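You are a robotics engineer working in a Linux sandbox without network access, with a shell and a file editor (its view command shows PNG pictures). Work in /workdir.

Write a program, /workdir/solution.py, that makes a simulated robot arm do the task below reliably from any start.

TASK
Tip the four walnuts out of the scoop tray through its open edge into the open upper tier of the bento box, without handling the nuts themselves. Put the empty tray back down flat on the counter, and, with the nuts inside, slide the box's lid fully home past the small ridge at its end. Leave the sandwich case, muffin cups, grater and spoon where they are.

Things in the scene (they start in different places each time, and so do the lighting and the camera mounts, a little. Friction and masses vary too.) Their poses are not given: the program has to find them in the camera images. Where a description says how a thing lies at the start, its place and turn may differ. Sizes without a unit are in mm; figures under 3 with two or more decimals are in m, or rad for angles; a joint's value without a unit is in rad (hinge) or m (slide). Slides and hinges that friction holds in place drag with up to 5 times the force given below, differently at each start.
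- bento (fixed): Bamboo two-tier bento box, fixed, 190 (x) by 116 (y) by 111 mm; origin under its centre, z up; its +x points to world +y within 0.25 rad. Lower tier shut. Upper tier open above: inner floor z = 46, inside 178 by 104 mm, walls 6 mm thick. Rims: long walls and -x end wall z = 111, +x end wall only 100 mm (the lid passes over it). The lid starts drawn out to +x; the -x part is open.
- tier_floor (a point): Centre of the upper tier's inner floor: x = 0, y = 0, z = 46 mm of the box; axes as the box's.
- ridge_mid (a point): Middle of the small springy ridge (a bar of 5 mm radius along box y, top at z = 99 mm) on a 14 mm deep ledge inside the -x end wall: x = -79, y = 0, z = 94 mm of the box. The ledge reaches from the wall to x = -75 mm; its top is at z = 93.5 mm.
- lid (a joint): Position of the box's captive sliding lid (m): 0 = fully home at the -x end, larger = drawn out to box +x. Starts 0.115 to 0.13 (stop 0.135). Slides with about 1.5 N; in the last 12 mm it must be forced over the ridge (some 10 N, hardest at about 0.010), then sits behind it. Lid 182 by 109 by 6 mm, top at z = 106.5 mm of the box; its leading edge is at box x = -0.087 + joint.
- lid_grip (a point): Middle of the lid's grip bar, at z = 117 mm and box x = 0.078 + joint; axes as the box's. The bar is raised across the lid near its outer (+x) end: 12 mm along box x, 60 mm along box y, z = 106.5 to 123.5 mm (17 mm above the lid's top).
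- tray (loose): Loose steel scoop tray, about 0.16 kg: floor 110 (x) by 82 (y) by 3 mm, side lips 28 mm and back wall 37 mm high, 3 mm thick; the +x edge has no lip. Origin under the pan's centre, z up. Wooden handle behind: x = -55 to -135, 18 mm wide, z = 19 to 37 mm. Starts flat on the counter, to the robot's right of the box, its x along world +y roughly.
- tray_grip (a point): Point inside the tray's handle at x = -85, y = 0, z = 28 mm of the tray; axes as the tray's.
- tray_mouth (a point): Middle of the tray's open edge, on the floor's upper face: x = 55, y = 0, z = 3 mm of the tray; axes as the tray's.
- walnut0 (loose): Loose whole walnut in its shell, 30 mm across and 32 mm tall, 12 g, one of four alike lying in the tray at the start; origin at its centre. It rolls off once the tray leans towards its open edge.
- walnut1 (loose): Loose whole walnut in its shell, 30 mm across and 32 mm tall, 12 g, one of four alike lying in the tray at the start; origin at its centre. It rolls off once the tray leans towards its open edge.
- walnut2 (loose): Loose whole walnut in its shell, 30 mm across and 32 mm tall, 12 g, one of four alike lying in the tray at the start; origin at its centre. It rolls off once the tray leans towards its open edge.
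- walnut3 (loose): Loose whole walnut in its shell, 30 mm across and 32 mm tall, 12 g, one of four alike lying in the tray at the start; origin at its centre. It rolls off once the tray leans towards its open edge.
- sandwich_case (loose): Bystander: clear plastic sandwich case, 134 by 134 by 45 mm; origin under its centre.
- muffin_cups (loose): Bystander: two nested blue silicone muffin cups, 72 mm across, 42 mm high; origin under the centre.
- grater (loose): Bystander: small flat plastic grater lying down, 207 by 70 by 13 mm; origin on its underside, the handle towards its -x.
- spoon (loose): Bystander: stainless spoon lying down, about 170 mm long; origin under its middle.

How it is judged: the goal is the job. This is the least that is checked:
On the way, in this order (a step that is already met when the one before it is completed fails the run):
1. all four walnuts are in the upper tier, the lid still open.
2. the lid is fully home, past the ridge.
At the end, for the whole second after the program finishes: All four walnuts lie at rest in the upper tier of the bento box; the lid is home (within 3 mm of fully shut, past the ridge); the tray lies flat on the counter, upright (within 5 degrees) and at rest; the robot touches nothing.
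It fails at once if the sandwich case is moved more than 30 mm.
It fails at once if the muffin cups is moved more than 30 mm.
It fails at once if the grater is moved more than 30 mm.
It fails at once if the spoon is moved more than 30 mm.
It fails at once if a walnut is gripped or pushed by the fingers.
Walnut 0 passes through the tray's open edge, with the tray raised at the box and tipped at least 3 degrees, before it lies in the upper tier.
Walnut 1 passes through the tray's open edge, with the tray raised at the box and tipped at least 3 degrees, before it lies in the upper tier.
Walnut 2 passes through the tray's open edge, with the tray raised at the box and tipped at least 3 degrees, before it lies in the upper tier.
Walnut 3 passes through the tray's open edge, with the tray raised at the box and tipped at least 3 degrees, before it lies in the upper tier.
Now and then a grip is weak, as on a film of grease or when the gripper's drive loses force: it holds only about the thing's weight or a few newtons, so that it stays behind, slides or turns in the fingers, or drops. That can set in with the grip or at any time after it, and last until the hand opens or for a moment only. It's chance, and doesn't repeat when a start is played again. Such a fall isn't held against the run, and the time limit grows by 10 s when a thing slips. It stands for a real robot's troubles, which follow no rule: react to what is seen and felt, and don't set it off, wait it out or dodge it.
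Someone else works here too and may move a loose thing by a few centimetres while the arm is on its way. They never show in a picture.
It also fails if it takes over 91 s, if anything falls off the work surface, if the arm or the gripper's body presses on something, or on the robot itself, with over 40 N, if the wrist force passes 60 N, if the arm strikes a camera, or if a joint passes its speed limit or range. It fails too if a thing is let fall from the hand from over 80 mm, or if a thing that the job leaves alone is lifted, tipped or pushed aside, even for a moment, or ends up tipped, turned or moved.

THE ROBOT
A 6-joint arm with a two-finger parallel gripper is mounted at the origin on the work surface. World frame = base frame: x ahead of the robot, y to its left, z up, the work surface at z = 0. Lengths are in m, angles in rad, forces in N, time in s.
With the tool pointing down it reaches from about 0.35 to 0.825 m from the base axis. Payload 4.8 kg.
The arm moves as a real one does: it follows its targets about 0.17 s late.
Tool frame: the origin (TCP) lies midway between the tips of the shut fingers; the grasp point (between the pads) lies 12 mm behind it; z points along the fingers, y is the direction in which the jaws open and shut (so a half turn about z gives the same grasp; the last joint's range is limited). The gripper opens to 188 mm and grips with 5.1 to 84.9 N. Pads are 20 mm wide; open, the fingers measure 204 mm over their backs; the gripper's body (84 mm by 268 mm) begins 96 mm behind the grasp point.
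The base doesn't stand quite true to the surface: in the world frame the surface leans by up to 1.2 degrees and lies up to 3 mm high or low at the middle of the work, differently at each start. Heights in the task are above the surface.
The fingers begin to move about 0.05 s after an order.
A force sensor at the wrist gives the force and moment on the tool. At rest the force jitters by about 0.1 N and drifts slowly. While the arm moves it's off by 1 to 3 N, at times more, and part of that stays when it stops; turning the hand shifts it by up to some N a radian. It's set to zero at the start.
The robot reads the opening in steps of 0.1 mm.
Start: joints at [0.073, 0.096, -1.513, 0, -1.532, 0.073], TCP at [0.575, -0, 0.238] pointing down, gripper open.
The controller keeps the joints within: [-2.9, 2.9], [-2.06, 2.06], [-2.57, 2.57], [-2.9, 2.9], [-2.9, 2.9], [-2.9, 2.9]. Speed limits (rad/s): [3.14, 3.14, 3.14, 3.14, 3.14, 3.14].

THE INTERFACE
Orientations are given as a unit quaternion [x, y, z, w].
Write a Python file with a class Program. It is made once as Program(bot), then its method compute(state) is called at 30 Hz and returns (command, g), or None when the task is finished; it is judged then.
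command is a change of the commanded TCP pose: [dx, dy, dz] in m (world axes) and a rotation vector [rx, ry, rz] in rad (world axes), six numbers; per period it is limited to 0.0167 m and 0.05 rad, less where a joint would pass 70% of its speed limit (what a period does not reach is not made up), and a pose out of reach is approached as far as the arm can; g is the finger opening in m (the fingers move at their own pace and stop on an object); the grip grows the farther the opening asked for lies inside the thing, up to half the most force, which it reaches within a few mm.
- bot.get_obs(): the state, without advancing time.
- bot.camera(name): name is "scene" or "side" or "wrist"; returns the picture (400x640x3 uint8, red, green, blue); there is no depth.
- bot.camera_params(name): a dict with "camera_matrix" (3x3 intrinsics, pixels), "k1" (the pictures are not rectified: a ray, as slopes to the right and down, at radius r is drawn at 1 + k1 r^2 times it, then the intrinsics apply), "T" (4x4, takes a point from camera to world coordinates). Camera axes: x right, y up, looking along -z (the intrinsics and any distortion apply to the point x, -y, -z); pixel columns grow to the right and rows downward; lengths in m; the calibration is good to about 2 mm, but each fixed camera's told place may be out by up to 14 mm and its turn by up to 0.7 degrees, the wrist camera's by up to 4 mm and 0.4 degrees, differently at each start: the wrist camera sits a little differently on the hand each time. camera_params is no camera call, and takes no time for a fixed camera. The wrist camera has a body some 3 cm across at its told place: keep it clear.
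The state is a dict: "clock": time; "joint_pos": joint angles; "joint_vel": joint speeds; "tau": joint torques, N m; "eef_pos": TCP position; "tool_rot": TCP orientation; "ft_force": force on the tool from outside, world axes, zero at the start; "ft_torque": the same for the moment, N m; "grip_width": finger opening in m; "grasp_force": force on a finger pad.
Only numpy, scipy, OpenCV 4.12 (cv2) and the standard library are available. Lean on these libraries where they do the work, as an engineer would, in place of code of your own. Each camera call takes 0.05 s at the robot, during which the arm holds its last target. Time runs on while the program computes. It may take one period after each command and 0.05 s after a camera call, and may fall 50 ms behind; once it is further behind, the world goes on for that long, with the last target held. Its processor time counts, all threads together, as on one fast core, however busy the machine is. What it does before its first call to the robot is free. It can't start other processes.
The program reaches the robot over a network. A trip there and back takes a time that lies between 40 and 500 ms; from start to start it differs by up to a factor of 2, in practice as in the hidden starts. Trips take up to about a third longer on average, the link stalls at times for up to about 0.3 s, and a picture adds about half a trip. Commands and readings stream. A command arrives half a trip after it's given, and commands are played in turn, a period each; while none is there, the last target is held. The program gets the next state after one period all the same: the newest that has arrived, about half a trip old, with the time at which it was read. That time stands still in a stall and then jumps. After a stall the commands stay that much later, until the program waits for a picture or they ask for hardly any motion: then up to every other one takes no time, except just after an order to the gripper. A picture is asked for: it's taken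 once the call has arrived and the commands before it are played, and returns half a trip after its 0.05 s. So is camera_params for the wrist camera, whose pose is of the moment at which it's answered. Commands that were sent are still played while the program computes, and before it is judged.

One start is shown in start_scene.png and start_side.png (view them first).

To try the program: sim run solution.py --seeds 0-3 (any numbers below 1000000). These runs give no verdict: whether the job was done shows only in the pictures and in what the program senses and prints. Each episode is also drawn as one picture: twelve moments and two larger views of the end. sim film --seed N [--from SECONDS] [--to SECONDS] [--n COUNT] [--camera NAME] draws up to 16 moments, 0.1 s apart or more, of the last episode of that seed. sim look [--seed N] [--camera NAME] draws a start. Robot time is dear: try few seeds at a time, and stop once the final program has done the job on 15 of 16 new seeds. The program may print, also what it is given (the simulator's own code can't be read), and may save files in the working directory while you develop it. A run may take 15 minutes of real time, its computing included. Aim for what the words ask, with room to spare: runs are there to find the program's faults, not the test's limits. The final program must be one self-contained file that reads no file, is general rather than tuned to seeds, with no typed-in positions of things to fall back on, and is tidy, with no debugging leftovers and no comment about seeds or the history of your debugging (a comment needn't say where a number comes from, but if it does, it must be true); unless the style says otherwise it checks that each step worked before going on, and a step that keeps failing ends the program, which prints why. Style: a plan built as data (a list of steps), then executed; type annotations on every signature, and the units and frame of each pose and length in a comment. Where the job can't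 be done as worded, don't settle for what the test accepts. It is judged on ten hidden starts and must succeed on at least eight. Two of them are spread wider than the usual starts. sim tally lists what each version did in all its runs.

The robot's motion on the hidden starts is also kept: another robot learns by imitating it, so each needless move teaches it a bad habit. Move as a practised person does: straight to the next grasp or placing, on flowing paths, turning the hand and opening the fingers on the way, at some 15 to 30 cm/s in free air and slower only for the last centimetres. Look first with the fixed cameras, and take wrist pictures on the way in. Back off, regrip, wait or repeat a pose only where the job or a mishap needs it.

View /workdir/start_scene.png

View /workdir/start_side.png

```bash
cd /workdir; ls -la; sim --help; sim run --help; sim film --help; sim look --help; nproc; python3 -c "import cv2,scipy,numpy,sys;print(sys.version,scipy.__version__,numpy.__version__)"
```

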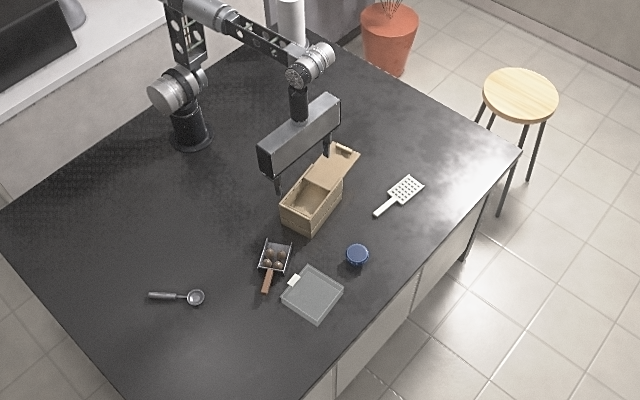

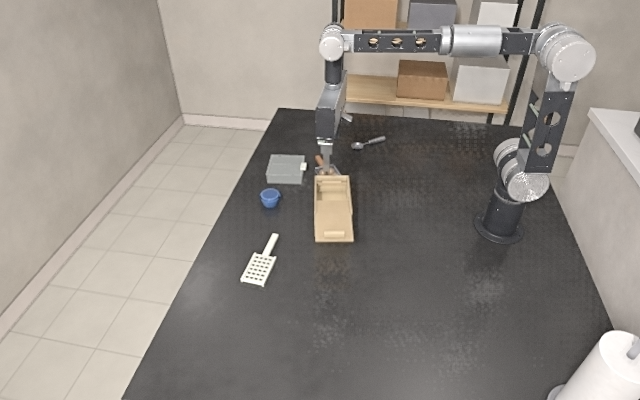

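```text
total 680
drwxr-xr-x  3 agent agent   4096 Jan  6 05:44 .
drwxr-xr-x 23 root  root    4096 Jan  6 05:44 ..
drwxr-xr-x  2 agent agent   4096 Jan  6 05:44 pics
-rw-r--r--  1 agent agent 367001 Jan  1  1970 start_scene.png
-rw-r--r--  1 agent agent 314257 Jan  1  1970 start_side.png
usage: sim [-h] {run,look,film,tally} ...

positional arguments:
  {run,look,film,tally}

options:
  -h, --help            show this help message and exit
usage: sim run [-h] [--seeds SEEDS] [--film] program

positional arguments:
  program

options:
  -h, --help     show this help message and exit
  --seeds SEEDS
  --film
usage: sim film [-h] [--seed SEED] [--from START] [--to STOP] [--n N]
                [--camera CAMERA]

options:
  -h, --help       show this help message and exit
  --seed SEED
  --from START
  --to STOP
  --n N
  --camera CAMERA
usage: sim look [-h] [--seed SEED] [--camera CAMERA]

options:
  -h, --help       show this help message and exit
  --seed SEED
  --camera CAMERA
4
3.13.15 (main, Aug  5 2026, 12:25:43) [GCC 15.3.0] 1.16.1 2.3.5
```

```bash
cd /workdir; for s in 0 1 2 3; do sim look --seed $s; done; sim look --seed 0 --camera wrist; ls pics; sim tally
```

```text
picture: /workdir/pics/look_1.png
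picture: /workdir/pics/look_2.png
picture: /workdir/pics/look_3.png
picture: /workdir/pics/look_4.png
picture: /workdir/pics/look_5.png
look_1.png
look_2.png
look_3.png
look_4.png
look_5.png
no runs yet
```

```bash
cd /workdir; python3 -c "
import cv2,numpy as np
I=[cv2.imread(f'pics/look_{i}.png') for i in range(1,6)]
print([i.shape for i in I])
cv2.imwrite('m.png',np.vstack([np.hstack(I[:2]),np.hstack(I[2:4])]))"
```

View /workdir/m.png

View /workdir/pics/look_5.png

```text
[(400, 640, 3), (400, 640, 3), (400, 640, 3), (400, 640, 3), (400, 640, 3)]
```

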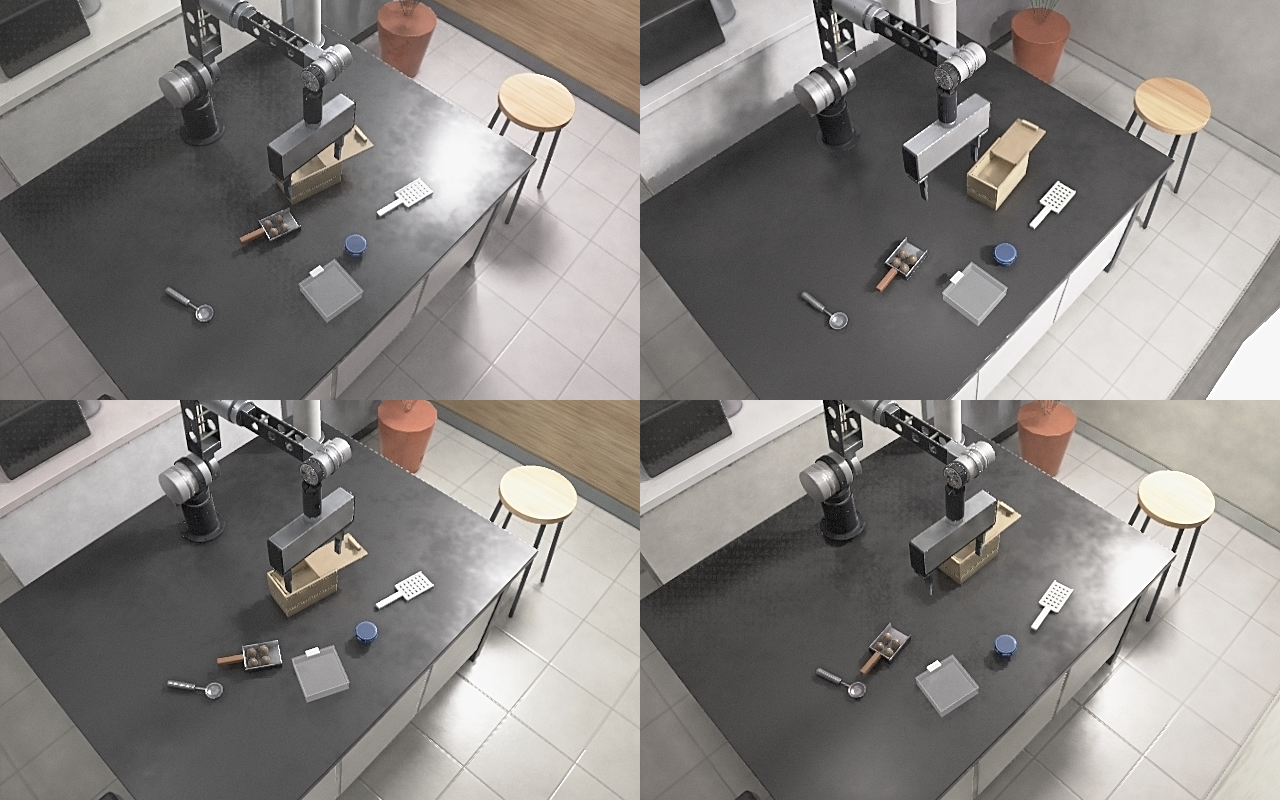

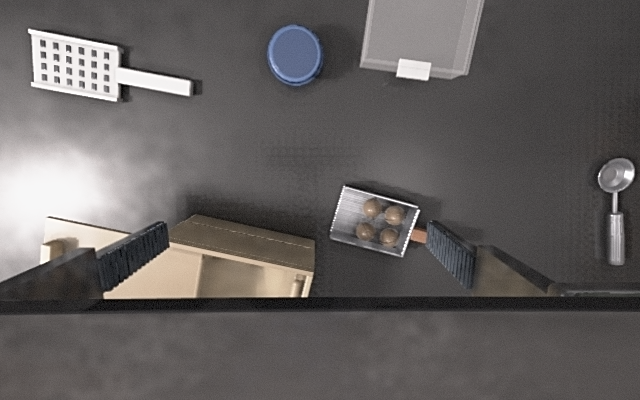

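```bash
cd /workdir; mkdir -p d; cat > probe.py <<'E'
import numpy as np, pickle, time, os
class Program:
    def __init__(s,bot):
        s.bot=bot
    def compute(s,st):
        b=s.bot; D={'st':st}
        for n in ('scene','side','wrist'):
            t=b.get_obs()['clock']
            im=b.camera(n); t1=b.get_obs()['clock']; p=b.camera_params(n)
            D[n]=(im,p); print(n,t,t1,b.get_obs()['clock'])
        np.set_printoptions(precision=4,suppress=True)
        print(st)
        for n in ('scene','side','wrist'): print(D[n][1])
        pickle.dump(D,open('/workdir/d/p_%d.pkl'%int(time.time()*1000),'wb'))
        return None
E
sim run probe.py --seeds 0-1; ls d pics
```

```text
seed 0: ran (2.32 s)
  peaks (forces smoothed over 0.04 s; joint_speed as a share of its limit): {'wrist_N': 0.15, 'joint_speed': 0.0}
  printed:
    scene 0.0 0.2083 0.2083
    side 0.2083 0.5 0.5
    wrist 0.5 0.7833 0.9333
    {'clock': 0.0, 'joint_pos': array([ 0.0765,  0.0965, -1.5198,  0.0045, -1.5281,  0.0735]), 'joint_vel': array([-0.0002, -0.0013, -0.0017, -0.0021, -0.0016,  0.0001]), 'tau': array([ -0.2442, -34.6516,  19.52  ,  -1.2132,  -0.0183,   0.007 ]), 'eef_pos': array([0.5737, 0.0037, 0.2346]), 'tool_rot': array([ 1.    ,  0.0014, -0.0016, -0.0022]), 'ft_force': array([0., 0., 0.]), 'ft_torque': array([-0.0001, -0.0008,  0.0005]), 'grasp_force': 0.0, 'grip_width': 0.188136}
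    {'camera_matrix': array([[543.8632,   0.    , 321.4763],
           [  0.    , 543.8632, 205.7534],
           [  0.    ,   0.    ,   1.    ]]), 'k1': -0.08958604580117464, 'T': array([[ 0.7154, -0.5702,  0.4037,  1.2617],
           [ 0.6986,  0.5759, -0.4246, -0.6842],
           [ 0.0096,  0.5858,  0.8104,  1.4668],
           [ 0.    ,  0.    ,  0.    ,  1.    ]])}
    {'camera_matrix': array([[412.9254,   0.    , 318.8293],
           [  0.    , 412.9254, 193.9861],
           [  0.    ,   0.    ,   1.    ]]), 'k1': -0.060746741905603585, 'T': array([[-0.9845,  0.124 , -0.1243,  0.4286],
           [-0.1745, -0.6106,  0.7725,  1.074 ],
           [ 0.0199,  0.7822,  0.6228,  0.9402],
           [ 0.    ,  0.    ,  0.    ,  1.    ]])}
    {'camera_matrix': array([[287.5516,   0.    , 322.1018],
           [  0.    , 287.5516, 197.4541],
           [  0.    ,   0.    ,   1.    ]]), 'k1': 0.014031695843183117, 'T': array([[ 0.0031,  0.975 ,  0.222 ,  0.6448],
           [-1.    ,  0.0041, -0.0041, -0.0171],
           [-0.0049, -0.222 ,  0.975 ,  0.4369],
           [ 0.    ,  0.    ,  0.    ,  1.    ]])}
seed 1: ran (1.97 s)
  peaks (forces smoothed over 0.04 s; joint_speed as a share of its limit): {'wrist_N': 0.06, 'joint_speed': 0.0}
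  printed:
    scene 0.0 0.1417 0.1417
    side 0.1417 0.3417 0.3417
    wrist 0.3417 0.525 0.6333
    {'clock': 0.0, 'joint_pos': array([ 0.0728,  0.1012, -1.5133,  0.0046, -1.5337,  0.0733]), 'joint_vel': array([ 0.    ,  0.0004, -0.0004,  0.0004,  0.0026,  0.0018]), 'tau': array([ -0.0342, -22.1714,  25.8484,  -1.2247,  -0.3749,   0.0167]), 'eef_pos': array([0.5742, 0.0016, 0.2354]), 'tool_rot': array([ 1.    , -0.0003, -0.0035, -0.0021]), 'ft_force': array([0., 0., 0.]), 'ft_torque': array([0.0097, 0.0065, 0.0037]), 'grasp_force': 0.0, 'grip_width': 0.188136}
    {'camera_matrix': array([[543.8632,   0.    , 321.4763],
           [  0.    , 543.8632, 205.7534],
           [  0.    ,   0.    ,   1.    ]]), 'k1': -0.08958604580117464, 'T': array([[ 0.7222, -0.5506,  0.4186,  1.2914],
           [ 0.6916,  0.5793, -0.4314, -0.6876],
           [-0.005 ,  0.6011,  0.7992,  1.4169],
           [ 0.    ,  0.    ,  0.    ,  1.    ]])}
    {'camera_matrix': array([[412.9254,   0.    , 318.8293],
           [  0.    , 412.9254, 193.9861],
           [  0.    ,   0.    ,   1.    ]]), 'k1': -0.060746741905603585, 'T': array([[-0.9898,  0.0896, -0.1106,  0.4433],
           [-0.1423, -0.609 ,  0.7803,  1.0993],
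           [ 0.0026,  0.7881,  0.6156,  0.9435],
           [ 0.    ,  0.    ,  0.    ,  1.    ]])}
    {'camera_matrix': array([[287.5516,   0.    , 322.1018],
           [  0.    , 287.5516, 197.4541],
           [  0.    ,   0.    ,   1.    ]]), 'k1': 0.014031695843183117, 'T': array([[-0.0004,  0.9742,  0.2256,  0.646 ],
           [-1.    ,  0.0007, -0.0047, -0.0194],
           [-0.0047, -0.2256,  0.9742,  0.4375],
           [ 0.    ,  0.    ,  0.    ,  1.    ]])}
2 run
d:
p_1799215363162.pkl
p_1799215363394.pkl

pics:
look_1.png
look_2.png
look_3.png
look_4.png
look_5.png
```

```bash
cd /workdir; cat > v.py <<'E'
import pickle,glob,cv2,numpy as np
R=[]
for f in sorted(glob.glob('d/p_*.pkl')):
    D=pickle.load(open(f,'rb'))
    a=cv2.resize(D['scene'][0][100:300,220:420],None,fx=3.5,fy=3.5,interpolation=cv2.INTER_CUBIC)
    b=cv2.resize(D['side'][0][100:300,220:420],None,fx=3.5,fy=3.5,interpolation=cv2.INTER_CUBIC)
    R.append(np.hstack([a,b]))
cv2.imwrite('m.png',np.vstack(R)[...,::-1])
cv2.imwrite('m2.png',cv2.resize(D['wrist'][0],None,fx=2,fy=2,interpolation=cv2.INTER_CUBIC)[...,::-1])
E
python3 v.py; for s in 4 5 6 7 8 9 10 11 12 13 14 15; do sim look --seed $s; done >/dev/null; python3 -c "
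import cv2,numpy as np
I=[cv2.imread(f'pics/look_{i}.png')[50:370,100:500] for i in range(6,18)]
cv2.imwrite('m3.png',np.vstack([np.hstack(I[k:k+4]) for k in (0,4,8)]))"
```

View /workdir/m.png

View /workdir/m2.png

View /workdir/m3.png

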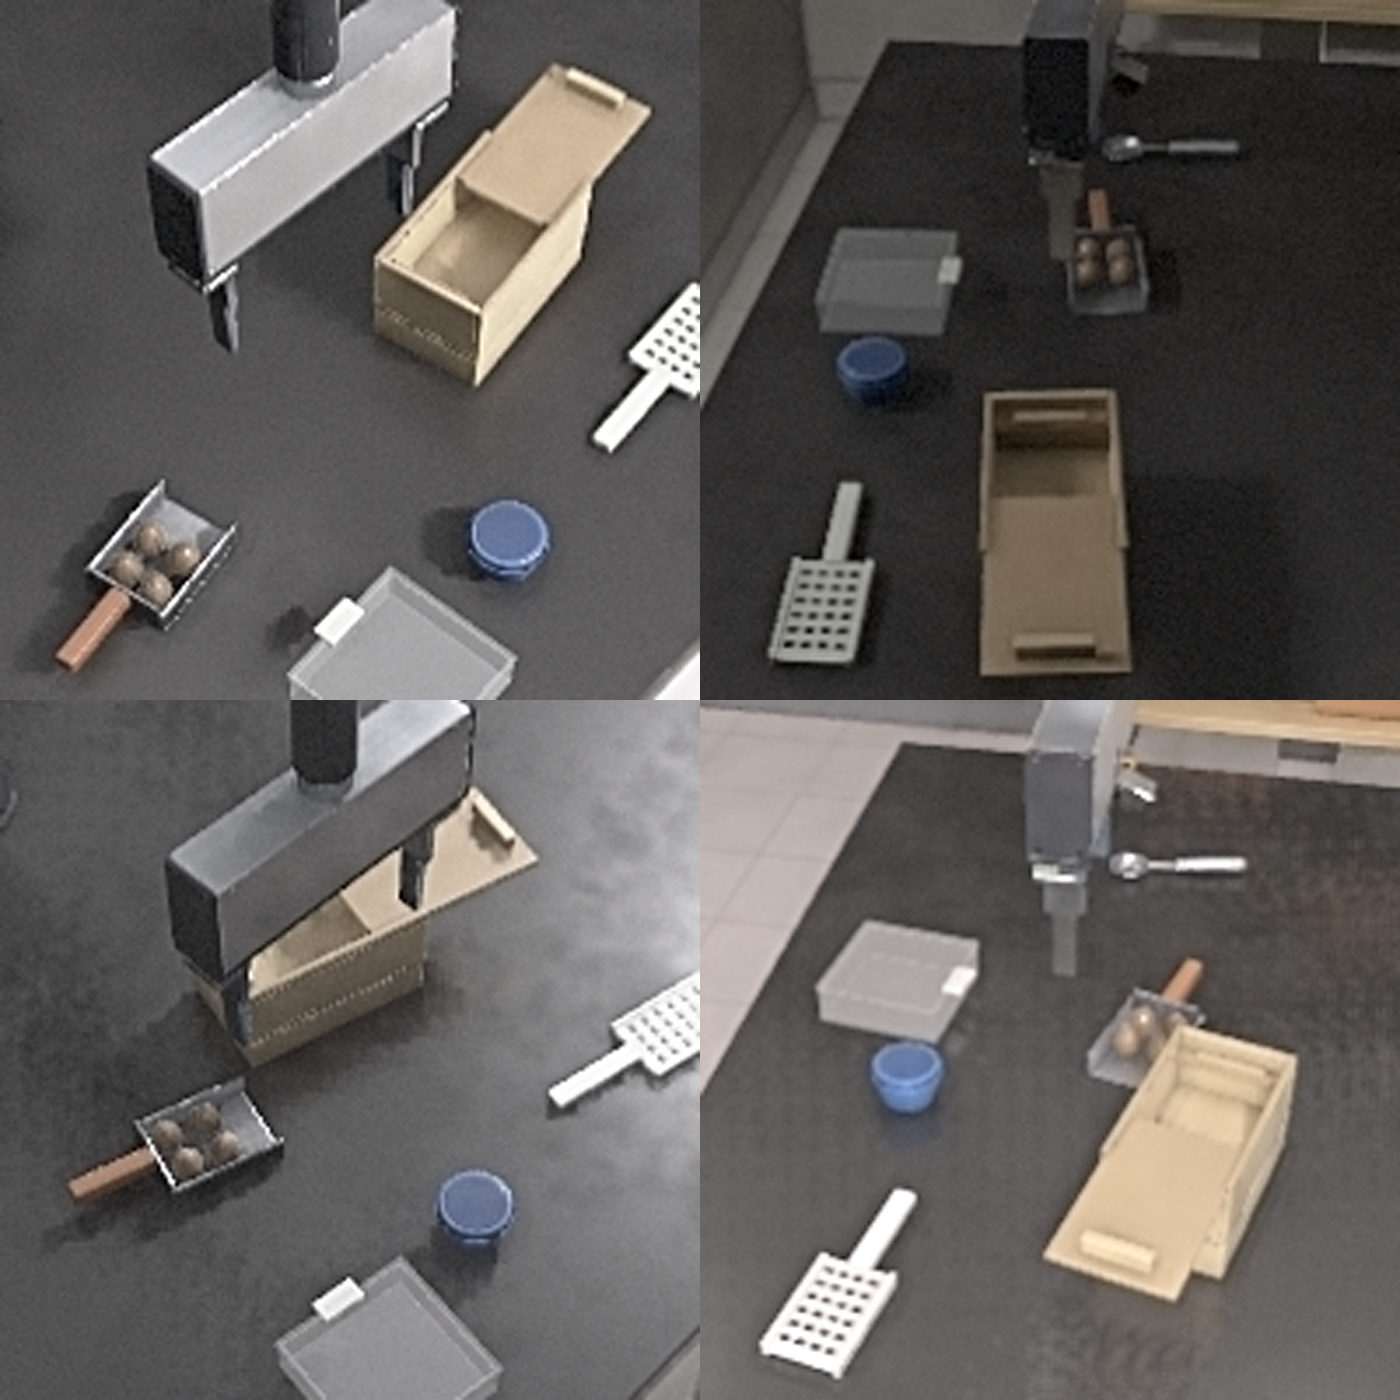

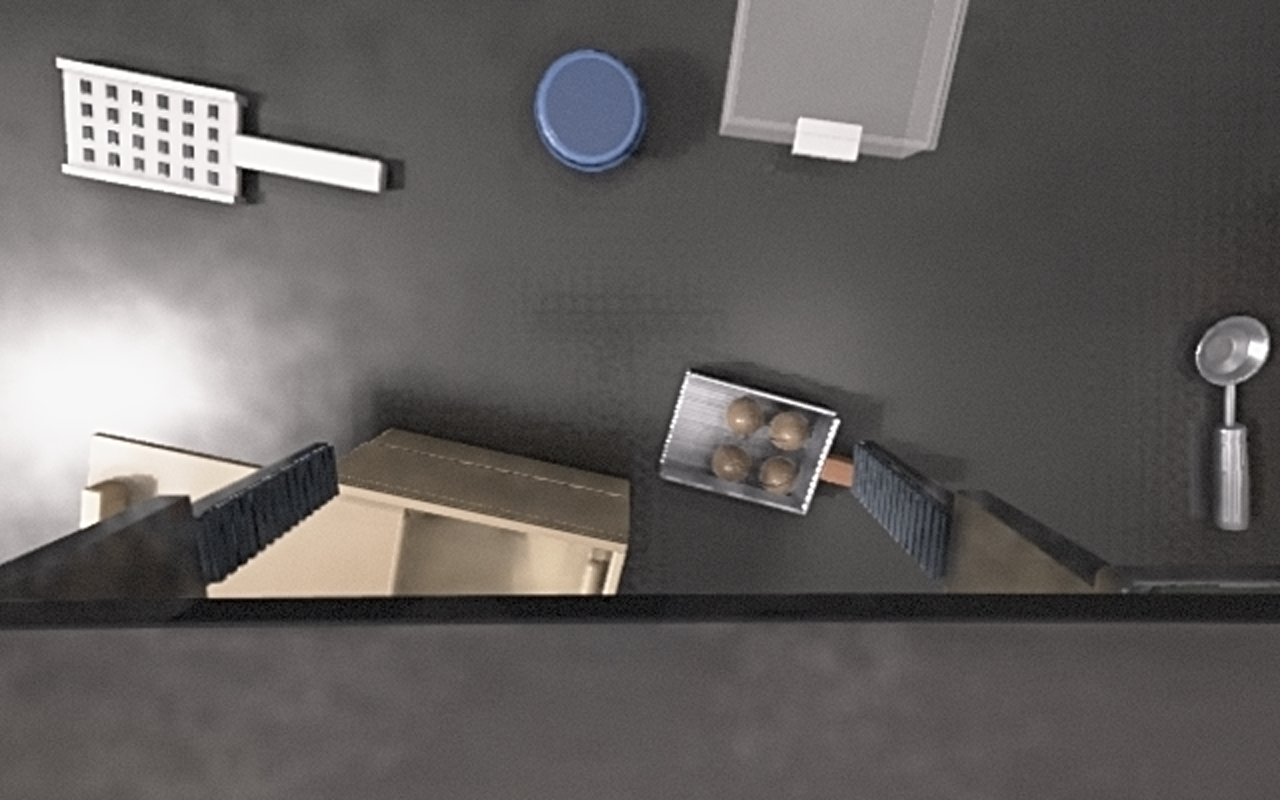

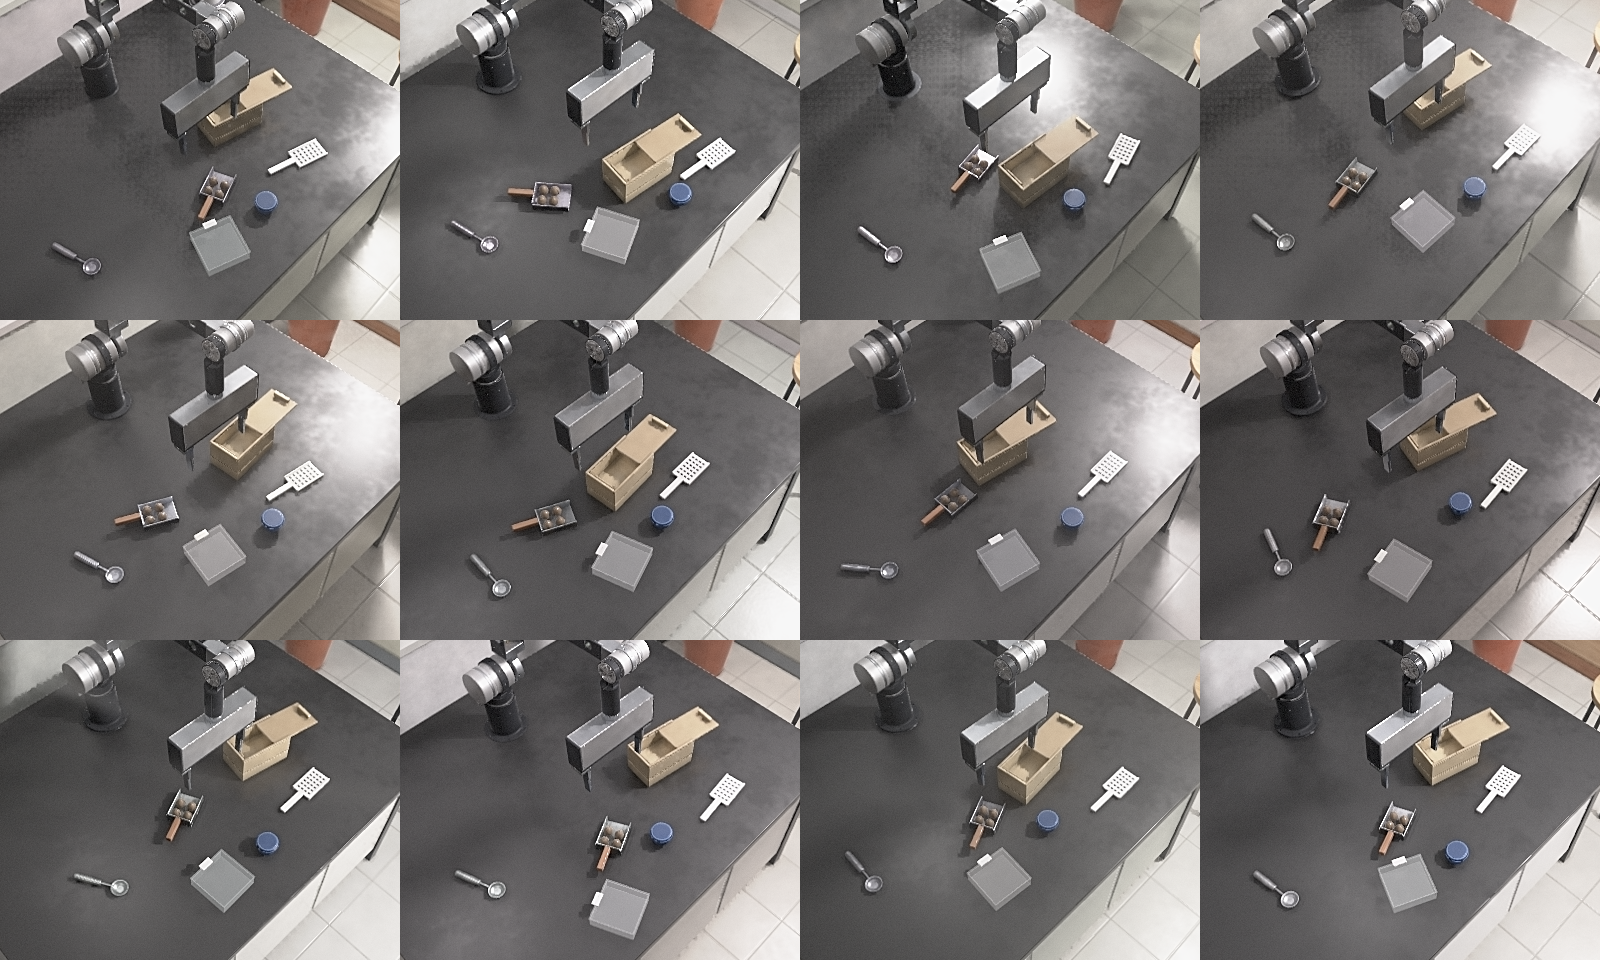

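```bash
cd /workdir; cat > v.py <<'E'
import pickle,glob,cv2,numpy as np
R=[]
for f in sorted(glob.glob('d/p_*.pkl')):
    D=pickle.load(open(f,'rb'))
    r=[];r2=[]
    for n in ('scene','side','wrist'):
        I=cv2.GaussianBlur(D[n][0].astype(np.float32),(0,0),.7)
        w=(I[...,0]-I[...,2])/(I[...,0]+I[...,2]+20)
        q=(I[...,0]-I[...,1])/(I[...,0]+I[...,1]+20)
        r.append(w*800);r2.append(q*1000)
    R+=[np.hstack(r)[60:330],np.hstack(r2)[60:330]]
cv2.imwrite('m.png',cv2.applyColorMap(np.clip(np.vstack(R),0,255).astype(np.uint8),cv2.COLORMAP_JET))
E
python3 v.py
```

View /workdir/m.png

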